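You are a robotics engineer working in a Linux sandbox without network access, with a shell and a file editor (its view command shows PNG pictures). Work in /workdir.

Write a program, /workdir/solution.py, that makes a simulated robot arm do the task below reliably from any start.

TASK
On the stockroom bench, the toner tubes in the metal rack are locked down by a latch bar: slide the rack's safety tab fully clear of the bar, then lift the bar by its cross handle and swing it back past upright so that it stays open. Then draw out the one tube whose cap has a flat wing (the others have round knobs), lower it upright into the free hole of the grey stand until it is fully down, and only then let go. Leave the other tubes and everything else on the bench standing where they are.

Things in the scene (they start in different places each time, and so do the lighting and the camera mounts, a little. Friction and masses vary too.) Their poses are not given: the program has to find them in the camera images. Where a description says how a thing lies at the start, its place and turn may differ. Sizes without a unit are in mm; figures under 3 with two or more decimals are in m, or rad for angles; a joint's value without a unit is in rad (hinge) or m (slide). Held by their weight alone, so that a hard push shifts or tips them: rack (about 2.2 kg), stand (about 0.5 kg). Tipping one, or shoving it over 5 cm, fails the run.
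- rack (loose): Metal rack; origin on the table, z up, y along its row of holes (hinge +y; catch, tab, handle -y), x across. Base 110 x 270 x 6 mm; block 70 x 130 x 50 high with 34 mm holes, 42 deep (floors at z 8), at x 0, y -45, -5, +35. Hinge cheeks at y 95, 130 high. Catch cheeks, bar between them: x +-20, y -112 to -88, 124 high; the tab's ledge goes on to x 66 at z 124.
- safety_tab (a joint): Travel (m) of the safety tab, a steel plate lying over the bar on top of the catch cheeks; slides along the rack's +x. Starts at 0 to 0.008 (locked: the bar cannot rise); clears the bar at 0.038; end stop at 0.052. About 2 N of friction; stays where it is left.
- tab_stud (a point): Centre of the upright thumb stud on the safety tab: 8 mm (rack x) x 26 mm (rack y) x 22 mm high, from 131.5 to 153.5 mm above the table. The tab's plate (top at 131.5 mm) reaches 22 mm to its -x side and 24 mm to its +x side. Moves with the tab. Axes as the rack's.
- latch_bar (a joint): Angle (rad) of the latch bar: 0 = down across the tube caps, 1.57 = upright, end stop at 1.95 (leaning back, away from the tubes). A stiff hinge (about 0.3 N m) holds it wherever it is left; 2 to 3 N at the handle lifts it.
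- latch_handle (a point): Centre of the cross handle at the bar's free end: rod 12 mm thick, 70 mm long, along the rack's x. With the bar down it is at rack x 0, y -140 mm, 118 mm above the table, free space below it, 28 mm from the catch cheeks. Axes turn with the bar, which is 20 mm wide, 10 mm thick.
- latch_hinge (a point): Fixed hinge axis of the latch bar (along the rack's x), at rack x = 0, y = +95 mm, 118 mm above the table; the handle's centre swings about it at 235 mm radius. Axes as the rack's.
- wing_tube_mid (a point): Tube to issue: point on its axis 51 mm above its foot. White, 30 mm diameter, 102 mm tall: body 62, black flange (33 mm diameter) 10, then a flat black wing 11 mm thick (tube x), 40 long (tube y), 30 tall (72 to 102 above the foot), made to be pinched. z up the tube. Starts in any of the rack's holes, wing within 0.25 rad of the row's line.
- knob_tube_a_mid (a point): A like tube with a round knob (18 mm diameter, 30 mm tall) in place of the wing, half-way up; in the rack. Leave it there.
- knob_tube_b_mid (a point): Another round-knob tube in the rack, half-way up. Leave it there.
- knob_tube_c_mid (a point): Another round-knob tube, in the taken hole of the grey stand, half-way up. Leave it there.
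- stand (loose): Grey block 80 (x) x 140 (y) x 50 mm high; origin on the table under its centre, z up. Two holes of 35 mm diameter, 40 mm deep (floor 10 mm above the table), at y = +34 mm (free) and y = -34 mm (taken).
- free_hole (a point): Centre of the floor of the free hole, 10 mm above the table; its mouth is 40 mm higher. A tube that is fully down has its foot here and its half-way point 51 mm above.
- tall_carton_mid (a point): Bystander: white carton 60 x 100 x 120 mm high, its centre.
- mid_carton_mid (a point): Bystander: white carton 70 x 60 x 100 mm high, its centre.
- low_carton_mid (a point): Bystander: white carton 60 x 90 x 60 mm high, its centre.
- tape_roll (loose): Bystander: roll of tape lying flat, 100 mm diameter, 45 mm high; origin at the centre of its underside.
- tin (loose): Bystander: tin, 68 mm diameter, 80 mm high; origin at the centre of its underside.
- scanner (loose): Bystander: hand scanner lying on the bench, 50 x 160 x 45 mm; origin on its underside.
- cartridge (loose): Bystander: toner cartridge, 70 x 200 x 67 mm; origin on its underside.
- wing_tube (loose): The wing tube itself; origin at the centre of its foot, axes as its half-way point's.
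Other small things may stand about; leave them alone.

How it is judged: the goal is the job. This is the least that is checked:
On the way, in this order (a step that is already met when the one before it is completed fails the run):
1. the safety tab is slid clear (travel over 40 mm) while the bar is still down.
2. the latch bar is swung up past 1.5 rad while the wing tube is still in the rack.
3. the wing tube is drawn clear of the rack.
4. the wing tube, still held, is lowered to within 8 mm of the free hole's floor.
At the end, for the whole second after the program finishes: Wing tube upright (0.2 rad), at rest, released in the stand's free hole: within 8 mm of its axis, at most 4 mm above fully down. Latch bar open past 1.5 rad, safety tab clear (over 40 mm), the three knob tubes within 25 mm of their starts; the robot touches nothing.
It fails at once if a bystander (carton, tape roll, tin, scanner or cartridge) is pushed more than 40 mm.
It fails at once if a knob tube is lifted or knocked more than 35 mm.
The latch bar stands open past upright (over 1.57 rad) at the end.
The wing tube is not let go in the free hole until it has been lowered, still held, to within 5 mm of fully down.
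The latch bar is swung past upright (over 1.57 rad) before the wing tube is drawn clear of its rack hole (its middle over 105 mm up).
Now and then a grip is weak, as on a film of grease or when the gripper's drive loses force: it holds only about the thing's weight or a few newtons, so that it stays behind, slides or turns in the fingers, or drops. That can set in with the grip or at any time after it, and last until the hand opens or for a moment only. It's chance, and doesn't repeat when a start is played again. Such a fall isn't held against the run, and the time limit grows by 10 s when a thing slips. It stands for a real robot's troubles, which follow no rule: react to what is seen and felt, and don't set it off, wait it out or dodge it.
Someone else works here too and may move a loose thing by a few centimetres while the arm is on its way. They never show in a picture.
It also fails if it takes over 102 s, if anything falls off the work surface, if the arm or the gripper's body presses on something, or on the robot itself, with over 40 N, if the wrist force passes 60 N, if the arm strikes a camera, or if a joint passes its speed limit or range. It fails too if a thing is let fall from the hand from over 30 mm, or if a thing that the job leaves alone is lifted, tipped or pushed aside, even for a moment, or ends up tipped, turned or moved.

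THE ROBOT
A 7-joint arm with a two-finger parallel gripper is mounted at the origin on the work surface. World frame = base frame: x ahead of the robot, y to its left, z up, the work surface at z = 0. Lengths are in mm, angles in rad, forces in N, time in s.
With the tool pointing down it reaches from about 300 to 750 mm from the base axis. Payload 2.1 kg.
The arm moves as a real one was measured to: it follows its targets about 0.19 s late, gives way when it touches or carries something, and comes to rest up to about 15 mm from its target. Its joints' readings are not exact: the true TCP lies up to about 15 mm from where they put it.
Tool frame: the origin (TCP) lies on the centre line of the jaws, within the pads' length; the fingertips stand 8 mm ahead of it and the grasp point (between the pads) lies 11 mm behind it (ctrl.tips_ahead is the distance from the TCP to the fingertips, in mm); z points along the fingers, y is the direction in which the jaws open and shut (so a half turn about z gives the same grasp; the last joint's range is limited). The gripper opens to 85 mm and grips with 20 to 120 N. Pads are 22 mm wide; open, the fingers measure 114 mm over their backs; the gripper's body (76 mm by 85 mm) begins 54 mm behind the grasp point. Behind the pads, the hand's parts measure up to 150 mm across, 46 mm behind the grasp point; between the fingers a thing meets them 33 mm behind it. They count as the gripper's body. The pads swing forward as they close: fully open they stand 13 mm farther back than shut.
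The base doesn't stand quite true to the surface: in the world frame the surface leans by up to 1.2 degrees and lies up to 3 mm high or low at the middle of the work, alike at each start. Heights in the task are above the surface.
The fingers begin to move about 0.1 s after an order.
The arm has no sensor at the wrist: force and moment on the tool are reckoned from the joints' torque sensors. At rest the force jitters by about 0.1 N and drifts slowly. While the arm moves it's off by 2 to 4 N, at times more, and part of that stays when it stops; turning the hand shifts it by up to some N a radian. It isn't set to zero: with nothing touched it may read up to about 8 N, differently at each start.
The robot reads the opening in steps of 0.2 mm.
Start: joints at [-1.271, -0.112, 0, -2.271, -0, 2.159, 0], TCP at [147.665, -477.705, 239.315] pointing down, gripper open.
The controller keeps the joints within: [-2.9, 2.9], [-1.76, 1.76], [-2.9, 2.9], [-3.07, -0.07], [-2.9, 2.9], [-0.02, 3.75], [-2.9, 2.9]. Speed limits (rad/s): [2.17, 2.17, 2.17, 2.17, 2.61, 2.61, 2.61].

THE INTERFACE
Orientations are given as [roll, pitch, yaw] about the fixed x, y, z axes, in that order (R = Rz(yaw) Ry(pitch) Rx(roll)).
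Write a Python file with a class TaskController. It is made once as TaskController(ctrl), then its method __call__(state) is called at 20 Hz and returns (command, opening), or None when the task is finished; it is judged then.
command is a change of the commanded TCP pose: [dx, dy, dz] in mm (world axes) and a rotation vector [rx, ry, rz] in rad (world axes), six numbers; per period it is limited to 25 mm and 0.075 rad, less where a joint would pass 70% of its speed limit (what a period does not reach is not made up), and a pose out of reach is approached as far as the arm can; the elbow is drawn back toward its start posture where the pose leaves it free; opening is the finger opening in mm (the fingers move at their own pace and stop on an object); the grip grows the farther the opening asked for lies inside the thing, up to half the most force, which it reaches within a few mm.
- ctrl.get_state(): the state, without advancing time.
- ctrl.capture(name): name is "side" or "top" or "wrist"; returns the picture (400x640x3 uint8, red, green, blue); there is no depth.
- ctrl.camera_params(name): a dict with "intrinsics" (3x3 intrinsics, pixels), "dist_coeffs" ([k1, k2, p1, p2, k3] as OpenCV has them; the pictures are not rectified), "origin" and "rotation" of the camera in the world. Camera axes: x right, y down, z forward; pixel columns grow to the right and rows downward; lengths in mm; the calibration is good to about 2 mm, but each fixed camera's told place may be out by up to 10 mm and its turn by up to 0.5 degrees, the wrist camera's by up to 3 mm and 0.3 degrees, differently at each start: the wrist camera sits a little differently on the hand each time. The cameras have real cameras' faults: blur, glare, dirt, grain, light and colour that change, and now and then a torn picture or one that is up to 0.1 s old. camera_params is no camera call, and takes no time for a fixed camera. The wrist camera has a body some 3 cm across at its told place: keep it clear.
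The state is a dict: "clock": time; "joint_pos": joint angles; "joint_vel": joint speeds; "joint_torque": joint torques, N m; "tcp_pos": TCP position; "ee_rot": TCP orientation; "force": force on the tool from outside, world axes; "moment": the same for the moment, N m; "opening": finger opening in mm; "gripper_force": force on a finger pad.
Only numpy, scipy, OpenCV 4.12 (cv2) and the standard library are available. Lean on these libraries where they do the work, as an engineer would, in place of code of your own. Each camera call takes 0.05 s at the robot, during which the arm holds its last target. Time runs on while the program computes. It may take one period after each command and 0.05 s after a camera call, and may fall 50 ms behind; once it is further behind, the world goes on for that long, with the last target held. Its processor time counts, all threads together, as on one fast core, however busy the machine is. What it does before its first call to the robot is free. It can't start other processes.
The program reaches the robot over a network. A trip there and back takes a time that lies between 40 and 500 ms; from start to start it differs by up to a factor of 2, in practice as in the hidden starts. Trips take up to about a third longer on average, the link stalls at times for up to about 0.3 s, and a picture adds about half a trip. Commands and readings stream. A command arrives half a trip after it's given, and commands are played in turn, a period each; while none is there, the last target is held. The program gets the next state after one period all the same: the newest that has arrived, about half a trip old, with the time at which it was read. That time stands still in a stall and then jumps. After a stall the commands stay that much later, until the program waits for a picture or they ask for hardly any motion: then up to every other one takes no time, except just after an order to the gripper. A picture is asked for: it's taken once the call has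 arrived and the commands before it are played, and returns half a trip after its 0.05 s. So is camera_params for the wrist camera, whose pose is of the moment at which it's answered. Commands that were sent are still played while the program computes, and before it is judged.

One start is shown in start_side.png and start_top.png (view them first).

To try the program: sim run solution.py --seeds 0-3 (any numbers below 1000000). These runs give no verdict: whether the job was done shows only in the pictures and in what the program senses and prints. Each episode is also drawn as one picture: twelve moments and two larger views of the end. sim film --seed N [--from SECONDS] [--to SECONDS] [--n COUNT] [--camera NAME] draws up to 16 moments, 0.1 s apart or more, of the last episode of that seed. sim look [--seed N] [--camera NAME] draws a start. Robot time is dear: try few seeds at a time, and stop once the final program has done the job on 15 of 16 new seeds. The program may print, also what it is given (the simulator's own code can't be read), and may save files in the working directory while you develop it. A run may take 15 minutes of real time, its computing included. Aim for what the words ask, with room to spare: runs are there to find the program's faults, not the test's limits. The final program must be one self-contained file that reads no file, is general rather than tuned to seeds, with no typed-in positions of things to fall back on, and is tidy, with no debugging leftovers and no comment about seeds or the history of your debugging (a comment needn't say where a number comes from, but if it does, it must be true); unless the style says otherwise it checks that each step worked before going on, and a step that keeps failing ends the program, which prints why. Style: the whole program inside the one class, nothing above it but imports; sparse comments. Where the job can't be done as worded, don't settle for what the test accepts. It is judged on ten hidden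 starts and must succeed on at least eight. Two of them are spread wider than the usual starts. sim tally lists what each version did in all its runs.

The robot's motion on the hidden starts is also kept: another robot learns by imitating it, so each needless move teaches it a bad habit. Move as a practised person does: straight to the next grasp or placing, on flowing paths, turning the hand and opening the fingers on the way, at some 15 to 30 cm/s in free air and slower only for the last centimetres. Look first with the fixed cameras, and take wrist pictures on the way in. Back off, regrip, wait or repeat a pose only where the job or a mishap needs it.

View /workdir/start_side.png

View /workdir/start_top.png

```bash
cd /workdir; ls -la; sim --help; sim run --help; sim look --help; sim film --help; nproc; python3 -V
```

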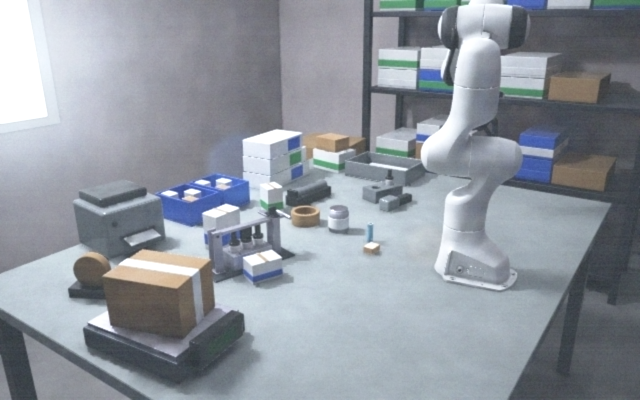

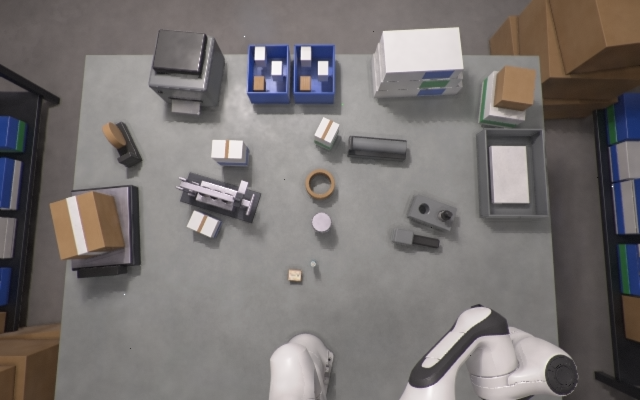

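```text
total 608
drwxr-xr-x  3 agent agent   4096 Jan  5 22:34 .
drwxr-xr-x 23 root  root    4096 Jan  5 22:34 ..
drwxr-xr-x  2 agent agent   4096 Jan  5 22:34 pics
-rw-r--r--  1 agent agent 328810 Jan  1  1970 start_side.png
-rw-r--r--  1 agent agent 275868 Jan  1  1970 start_top.png
usage: sim [-h] {run,look,film,tally} ...

positional arguments:
  {run,look,film,tally}

options:
  -h, --help            show this help message and exit
usage: sim run [-h] [--seeds SEEDS] [--film] program

positional arguments:
  program

options:
  -h, --help     show this help message and exit
  --seeds SEEDS
  --film
usage: sim look [-h] [--seed SEED] [--camera CAMERA]

options:
  -h, --help       show this help message and exit
  --seed SEED
  --camera CAMERA
usage: sim film [-h] [--seed SEED] [--from START] [--to STOP] [--n N]
                [--camera CAMERA]

options:
  -h, --help       show this help message and exit
  --seed SEED
  --from START
  --to STOP
  --n N
  --camera CAMERA
4
Python 3.13.15
```

```bash
cd /workdir; for s in 0 1 2 3 4 5; do sim look --seed $s --camera top; done; sim look --seed 0 --camera wrist; sim look --seed 0; ls pics; python3 -c "import cv2,scipy,numpy;print(cv2.__version__,scipy.__version__,numpy.__version__)"; pip list 2>/dev/null
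```

```text
picture: /workdir/pics/look_1.png
picture: /workdir/pics/look_2.png
picture: /workdir/pics/look_3.png
picture: /workdir/pics/look_4.png
picture: /workdir/pics/look_5.png
picture: /workdir/pics/look_6.png
picture: /workdir/pics/look_7.png
picture: /workdir/pics/look_8.png
look_1.png
look_2.png
look_3.png
look_4.png
look_5.png
look_6.png
look_7.png
look_8.png
4.12.0 1.16.1 2.3.5
```

```bash
cd /workdir; python3 -c "
import cv2,numpy as np
I=[cv2.imread(f'pics/look_{i}.png') for i in range(1,9)]
print([i.shape for i in I])
cv2.imwrite('m.png',np.vstack([np.hstack(I[i:i+2]) for i in (0,2,4,6)]))"
```

View /workdir/m.png

```text
[(400, 640, 3), (400, 640, 3), (400, 640, 3), (400, 640, 3), (400, 640, 3), (400, 640, 3), (400, 640, 3), (400, 640, 3)]
```

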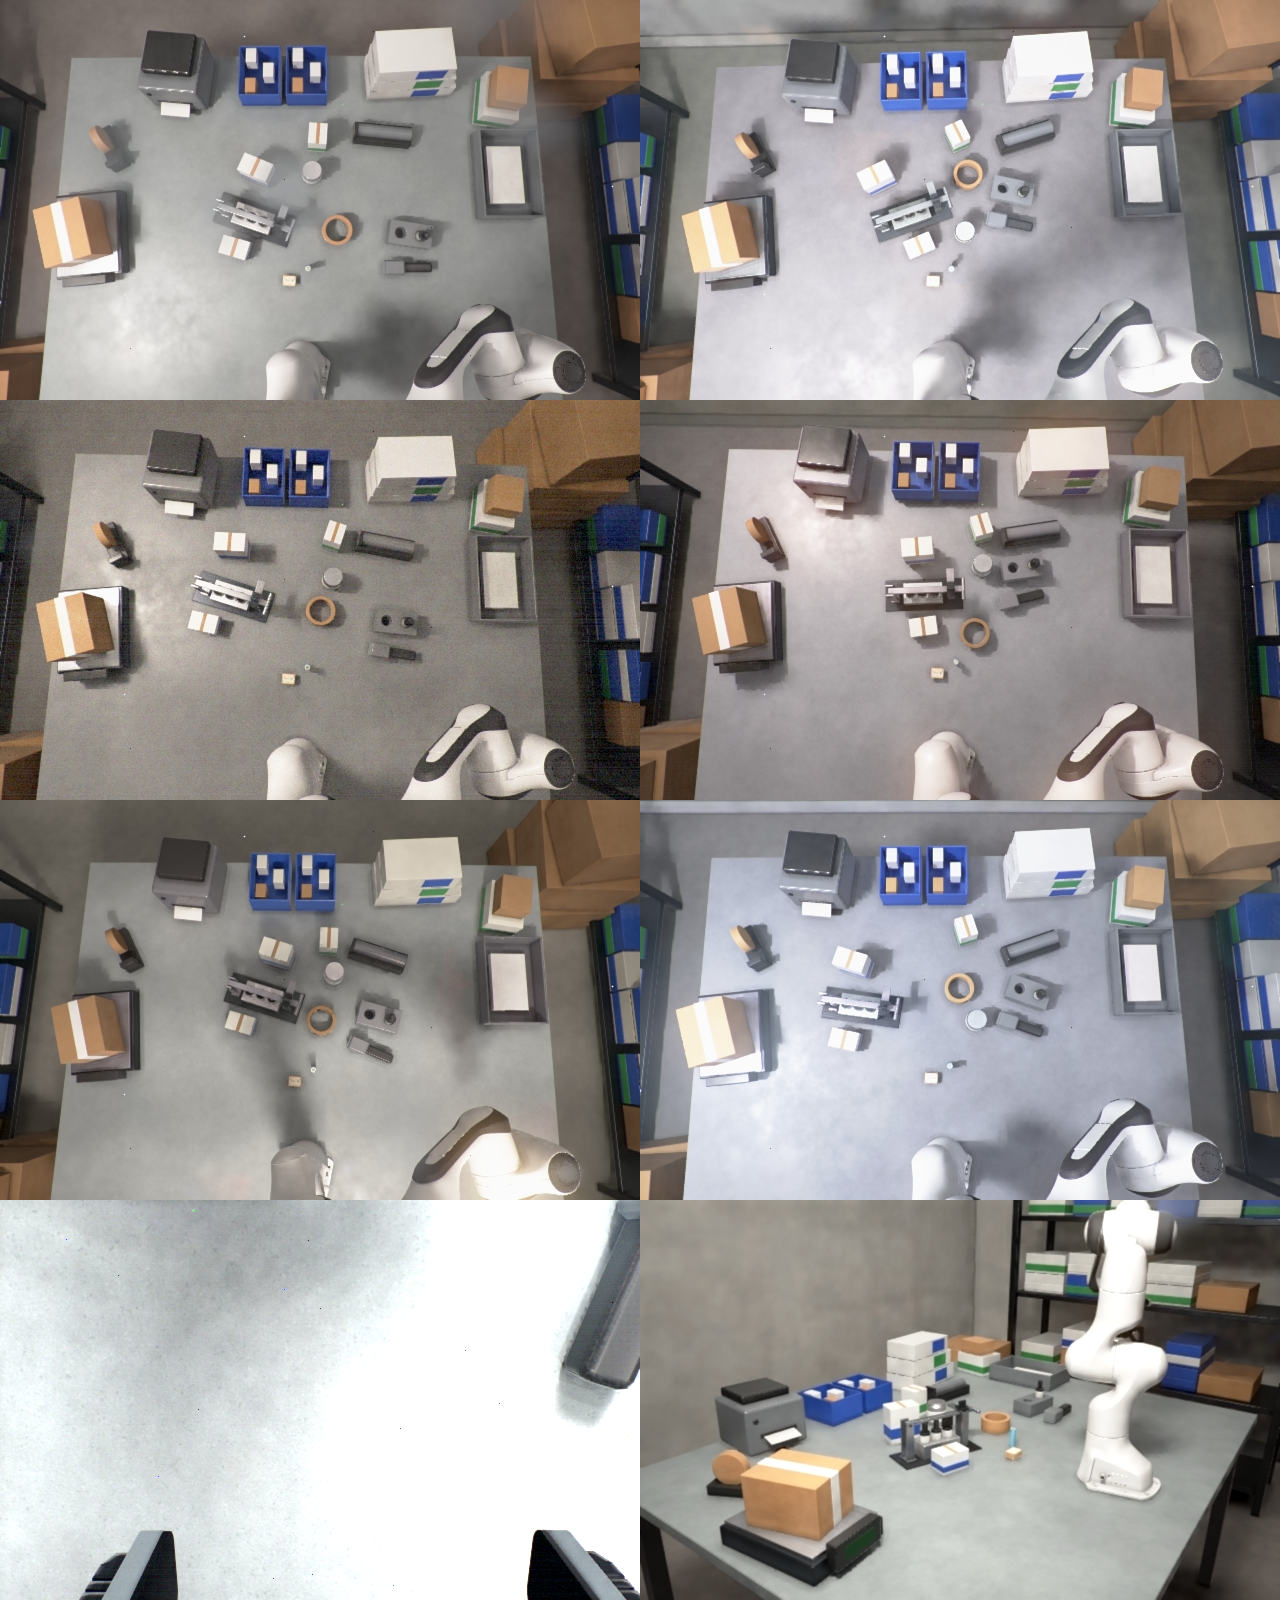

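```bash
cd /workdir; mkdir -p d; cat > p0.py <<'E'
import numpy as np, cv2, pickle, time, os
class TaskController:
    def __init__(s, ctrl):
        s.c=ctrl
        np.set_printoptions(precision=4,suppress=True)
        d={}
        st=ctrl.get_state(); print(st, ctrl.tips_ahead, [a for a in dir(ctrl) if a[0]!='_'])
        for n in ('top','side','wrist'):
            im=ctrl.capture(n); print(ctrl.get_state()['clock']); p=ctrl.camera_params(n); d[n]=(im,p); print(n,p,ctrl.get_state()['clock'])
        d['st']=st
        pickle.dump(d,open('d/p0_%d.pkl'%(time.time()*1000),'wb'))
    def __call__(s,st): return None
E
time sim run p0.py --seeds 0-1; ls d pics
```

```text
seed 0: ran (2.04 s)
  peaks (forces smoothed over 0.04 s; joint_speed as a share of its limit): {'wrist_N': 0.07, 'joint_speed': 0.0}
  printed:
    {'clock': 0.0, 'joint_pos': array([-1.271 , -0.1126,  0.0004, -2.27  , -0.    ,  2.1594,  0.0001]), 'joint_vel': array([-0.0017, -0.0008, -0.0014,  0.0001,  0.0006,  0.0026,  0.0002]), 'joint_torque': array([ -1.1871, -27.2699,  -1.2678,  23.4864,   0.3616,   2.7812,
             0.0525]), 'tcp_pos': array([ 147.9798, -478.108 ,  240.1762]), 'ee_rot': array([ 3.1415, -0.002 , -1.2707]), 'force': array([ 1.5254,  1.3592, -2.1763]), 'moment': array([ 0.2173, -0.1518,  0.0566]), 'gripper_force': 0.0, 'opening': 85.34499999999998} 8.0 ['MotionError', 'camera_params', 'capture', 'get_state', 'tips_ahead']
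    0.1583
    top {'intrinsics': array([[363.55  ,   0.    , 311.6667],
           [  0.    , 362.6083, 201.525 ],
           [  0.    ,   0.    ,   1.    ]]), 'dist_coeffs': array([-0.0514,  0.0538, -0.0002,  0.0007, -0.0175]), 'origin': array([ 358.3643,  -27.1516, 1240.3072]), 'rotation': array([-2.9977, -0.0057, -1.581 ])} 0.1583
    0.375
    side {'intrinsics': array([[530.62,   0.  , 319.5 ],
           [  0.  , 530.62, 199.5 ],
           [  0.  ,   0.  ,   1.  ]]), 'dist_coeffs': array([0., 0., 0., 0., 0.]), 'origin': array([-455.0878, 1328.2491,  676.9238]), 'rotation': array([-1.9057, -0.0149, -2.5143])} 0.375
    0.5833
    wrist {'intrinsics': array([[605.8,   0. , 314.7],
           [  0. , 605.8, 211.4],
           [  0. ,   0. ,   1. ]]), 'dist_coeffs': array([0.0078, 0.    , 0.    , 0.    , 0.    ]), 'origin': array([ 116.9764, -405.6528,  374.2894]), 'rotation': array([2.8308, 0.0002, 0.2993])} 0.6917
seed 1: ran (1.97 s)
  peaks (forces smoothed over 0.04 s; joint_speed as a share of its limit): {'wrist_N': 0.07, 'joint_speed': 0.0}
  printed:
    {'clock': 0.0, 'joint_pos': array([-1.271 , -0.1125,  0.0003, -2.27  , -0.    ,  2.1595, -0.    ]), 'joint_vel': array([-0.0015, -0.0002,  0.0017,  0.0015,  0.0008,  0.0013,  0.0007]), 'joint_torque': array([  0.2965, -26.4944,   0.2136,  21.8445,   0.6358,   2.1414,
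            -0.0293]), 'tcp_pos': array([ 147.9779, -478.1164,  240.1533]), 'ee_rot': array([ 3.1416, -0.002 , -1.2706]), 'force': array([-0.2321, -2.417 , -0.5914]), 'moment': array([-0.0147, -0.0006, -0.0196]), 'gripper_force': 0.0, 'opening': 85.34499999999998} 8.0 ['MotionError', 'camera_params', 'capture', 'get_state', 'tips_ahead']
    0.1417
    top {'intrinsics': array([[363.55  ,   0.    , 311.6667],
           [  0.    , 362.6083, 201.525 ],
           [  0.    ,   0.    ,   1.    ]]), 'dist_coeffs': array([-0.0514,  0.0538, -0.0002,  0.0007, -0.0175]), 'origin': array([ 335.7903,  -14.9936, 1257.9862]), 'rotation': array([-2.9884,  0.0022, -1.5906])} 0.1417
    0.35
    side {'intrinsics': array([[530.62,   0.  , 319.5 ],
           [  0.  , 530.62, 199.5 ],
           [  0.  ,   0.  ,   1.  ]]), 'dist_coeffs': array([0., 0., 0., 0., 0.]), 'origin': array([-455.5105, 1342.2253,  691.7611]), 'rotation': array([-1.9079,  0.0229, -2.532 ])} 0.35
    0.5333
    wrist {'intrinsics': array([[605.8,   0. , 314.7],
           [  0. , 605.8, 211.4],
           [  0. ,   0. ,   1. ]]), 'dist_coeffs': array([0.0078, 0.    , 0.    , 0.    , 0.    ]), 'origin': array([ 116.9755, -405.653 ,  374.2898]), 'rotation': array([2.8308, 0.0002, 0.2993])} 0.625
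2 run
d:
p0_1799188734503.pkl
p0_1799188734642.pkl

pics:
look_1.png
look_2.png
look_3.png
look_4.png
look_5.png
look_6.png
look_7.png
look_8.png

real	0m5.309s
user	0m0.037s
sys	0m0.005s
```

```bash
cd /workdir; mkdir -p tops; for s in $(seq 0 59); do f=$(sim look --seed $s --camera top | awk '{print $2}'); mv $f tops/$s.png; done; python3 -c "
import cv2,numpy as np
I=[cv2.resize(cv2.imread(f'tops/{i}.png')[120:290,160:480],None,fx=2.5,fy=2.5,interpolation=cv2.INTER_CUBIC) for i in range(6)]
cv2.imwrite('m.png',np.vstack([np.hstack(I[i:i+2]) for i in (0,2,4)]))
I=[cv2.imread(f'tops/{i}.png')[100:300,140:500] for i in range(6,41)]
cv2.imwrite('m2.png',np.vstack([np.hstack(I[i:i+5]) for i in range(0,35,5)]))
"
```

View /workdir/m.png

View /workdir/m2.png

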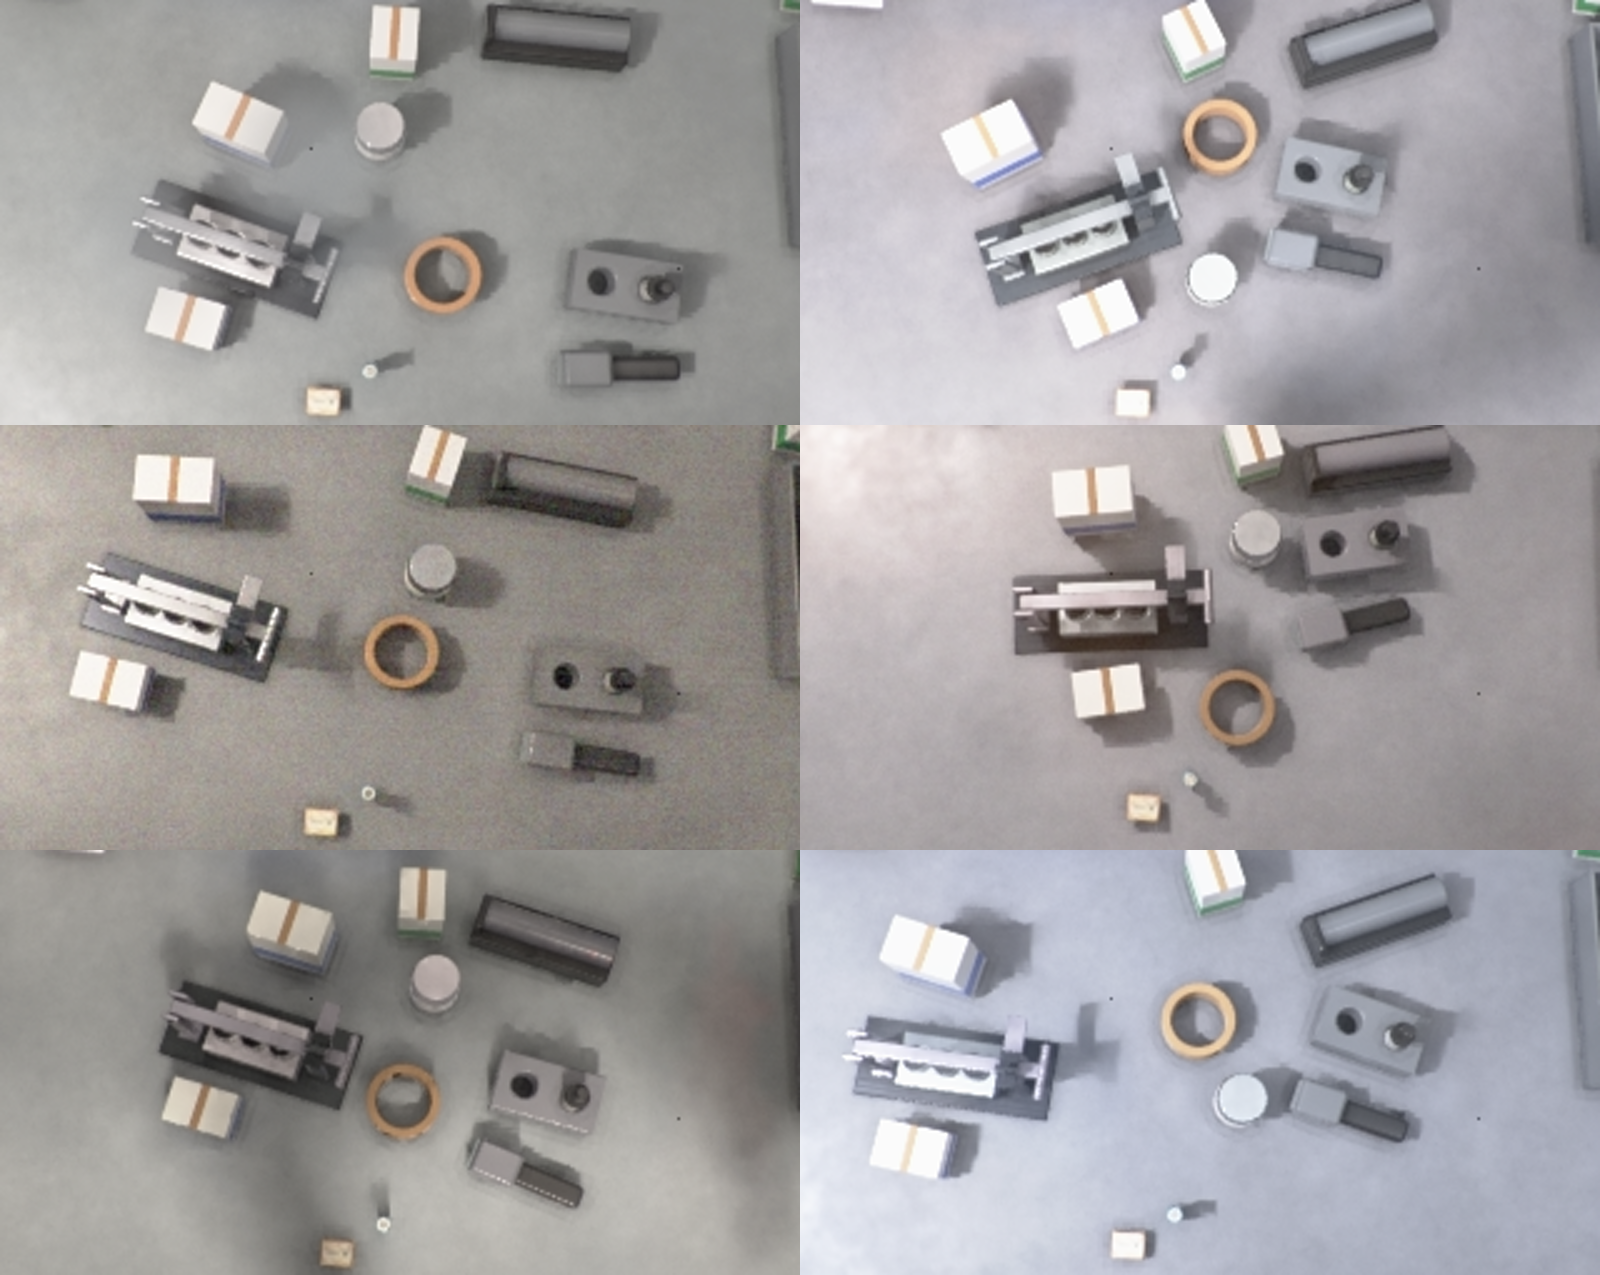

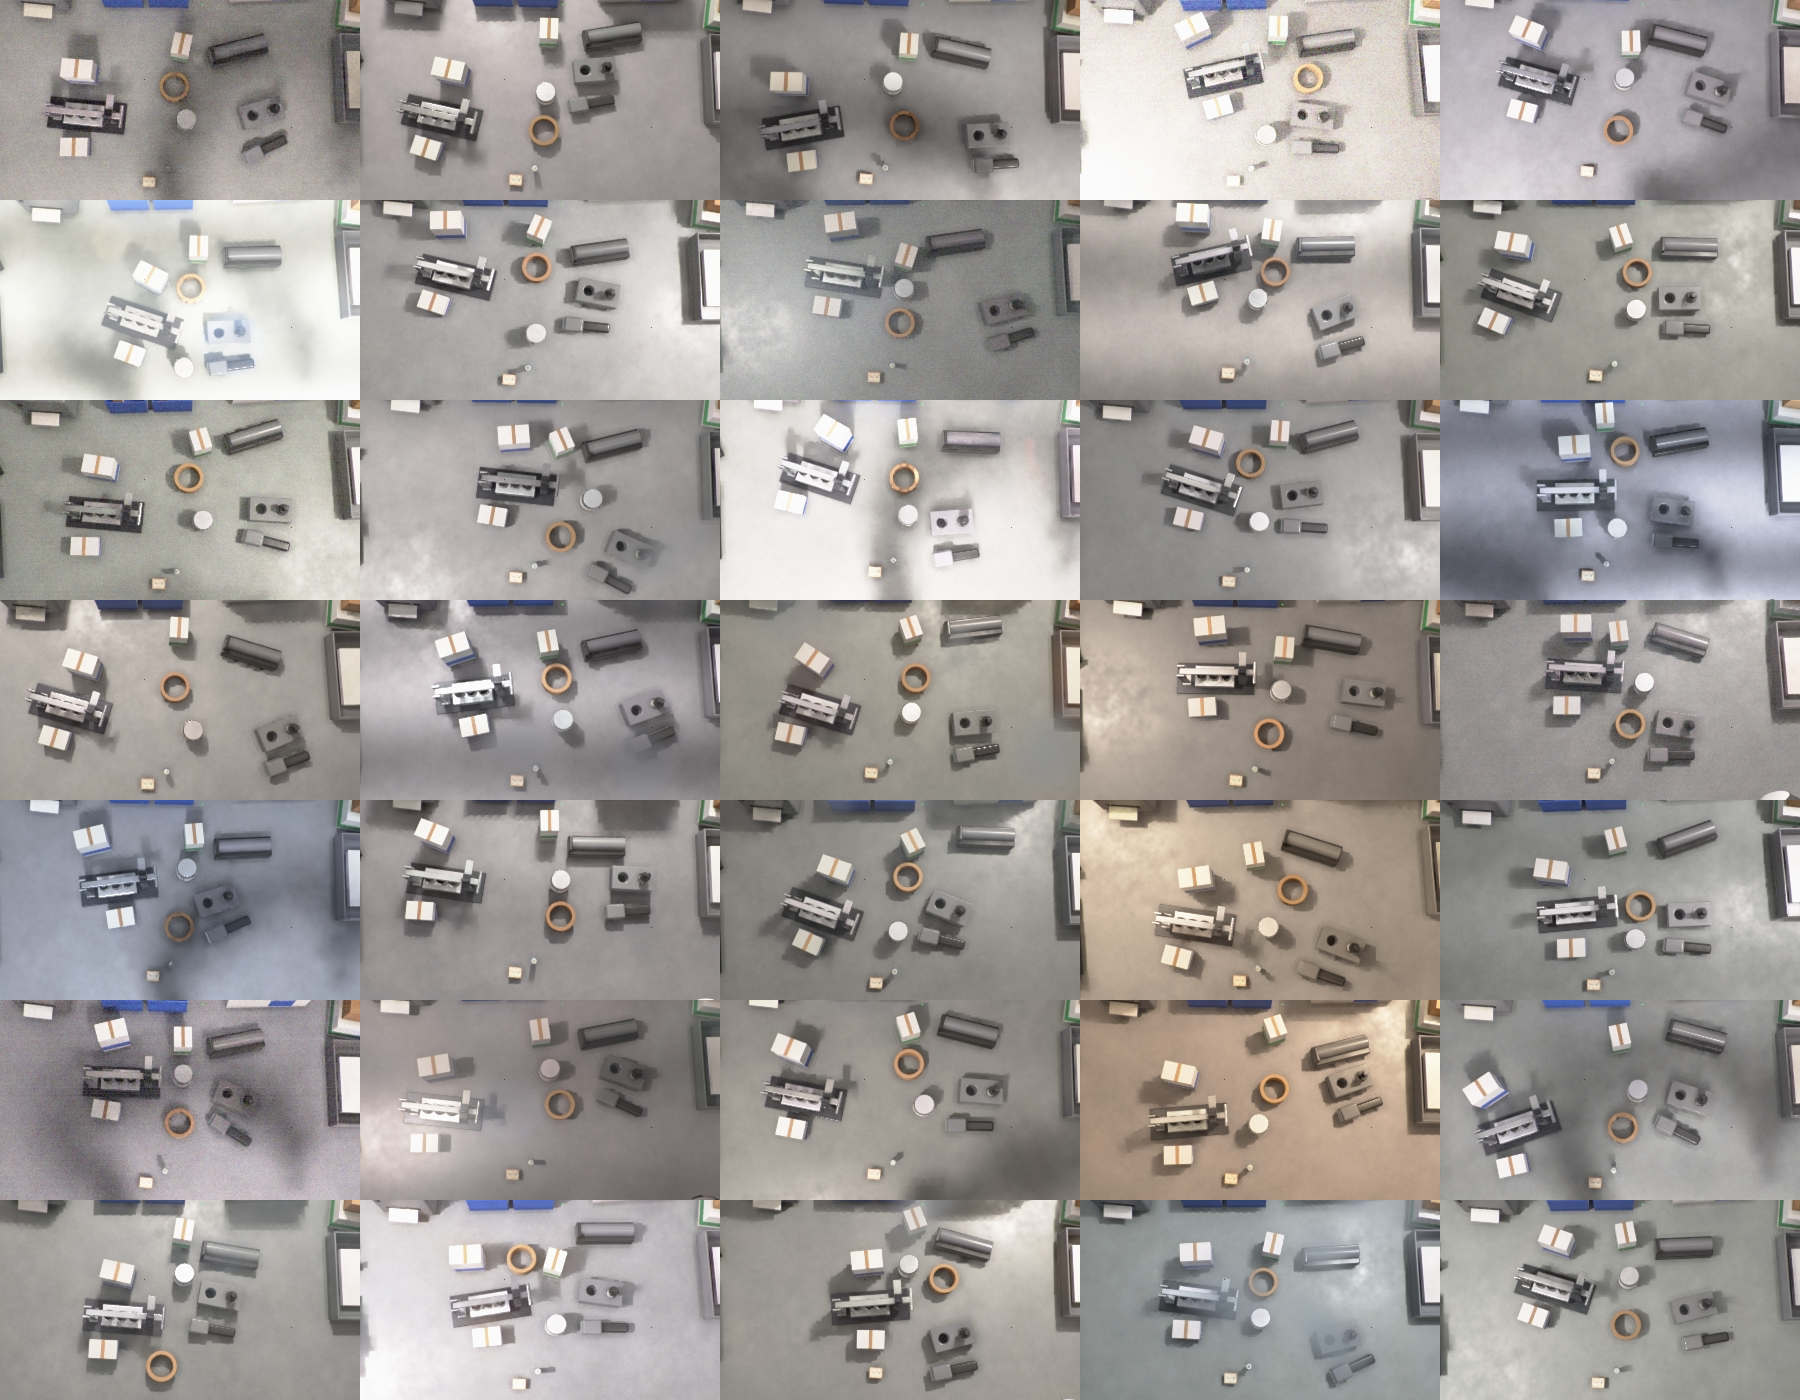

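```bash
cd /workdir; cat > t0.py <<'E'
import pickle,glob,numpy as np,cv2
from scipy.spatial.transform import Rotation as Ro
np.set_printoptions(precision=4,suppress=True)
d=pickle.load(open(sorted(glob.glob('d/p0*'))[0],'rb'))
p=d['top'][1];R=Ro.from_euler('xyz',p['rotation']).as_matrix()
def bp(u,v,z):
    r=R@np.r_[cv2.undistortPoints(np.array([[[160+u/2.5,120+v/2.5]]]),p['intrinsics'],p['dist_coeffs'])[0,0],1]
    return p['origin']+r*(z-p['origin'][2])/r[2]
print(bp(132,254,6),bp(319,318,6),bp(159,180,6),bp(600,281,50))
st=d['st'];Rt=Ro.from_euler('xyz',st['ee_rot']).as_matrix();w=d['wrist'][1]
print(Rt.T@(w['origin']-st['tcp_pos']),Rt.T@Ro.from_euler('xyz',w['rotation']).as_matrix())
E
python3 t0.py
```

```text
[465.3421 328.534    6.    ] [372.2211  69.4662   6.    ] [569.2705 292.5611   6.    ] [ 412.2252 -307.6471   50.    ]
[ -78.1231    8.195  -134.2919] [[ 0.0008  0.9527  0.304 ]
 [-1.      0.0007  0.0005]
 [ 0.0002 -0.304   0.9527]]
```

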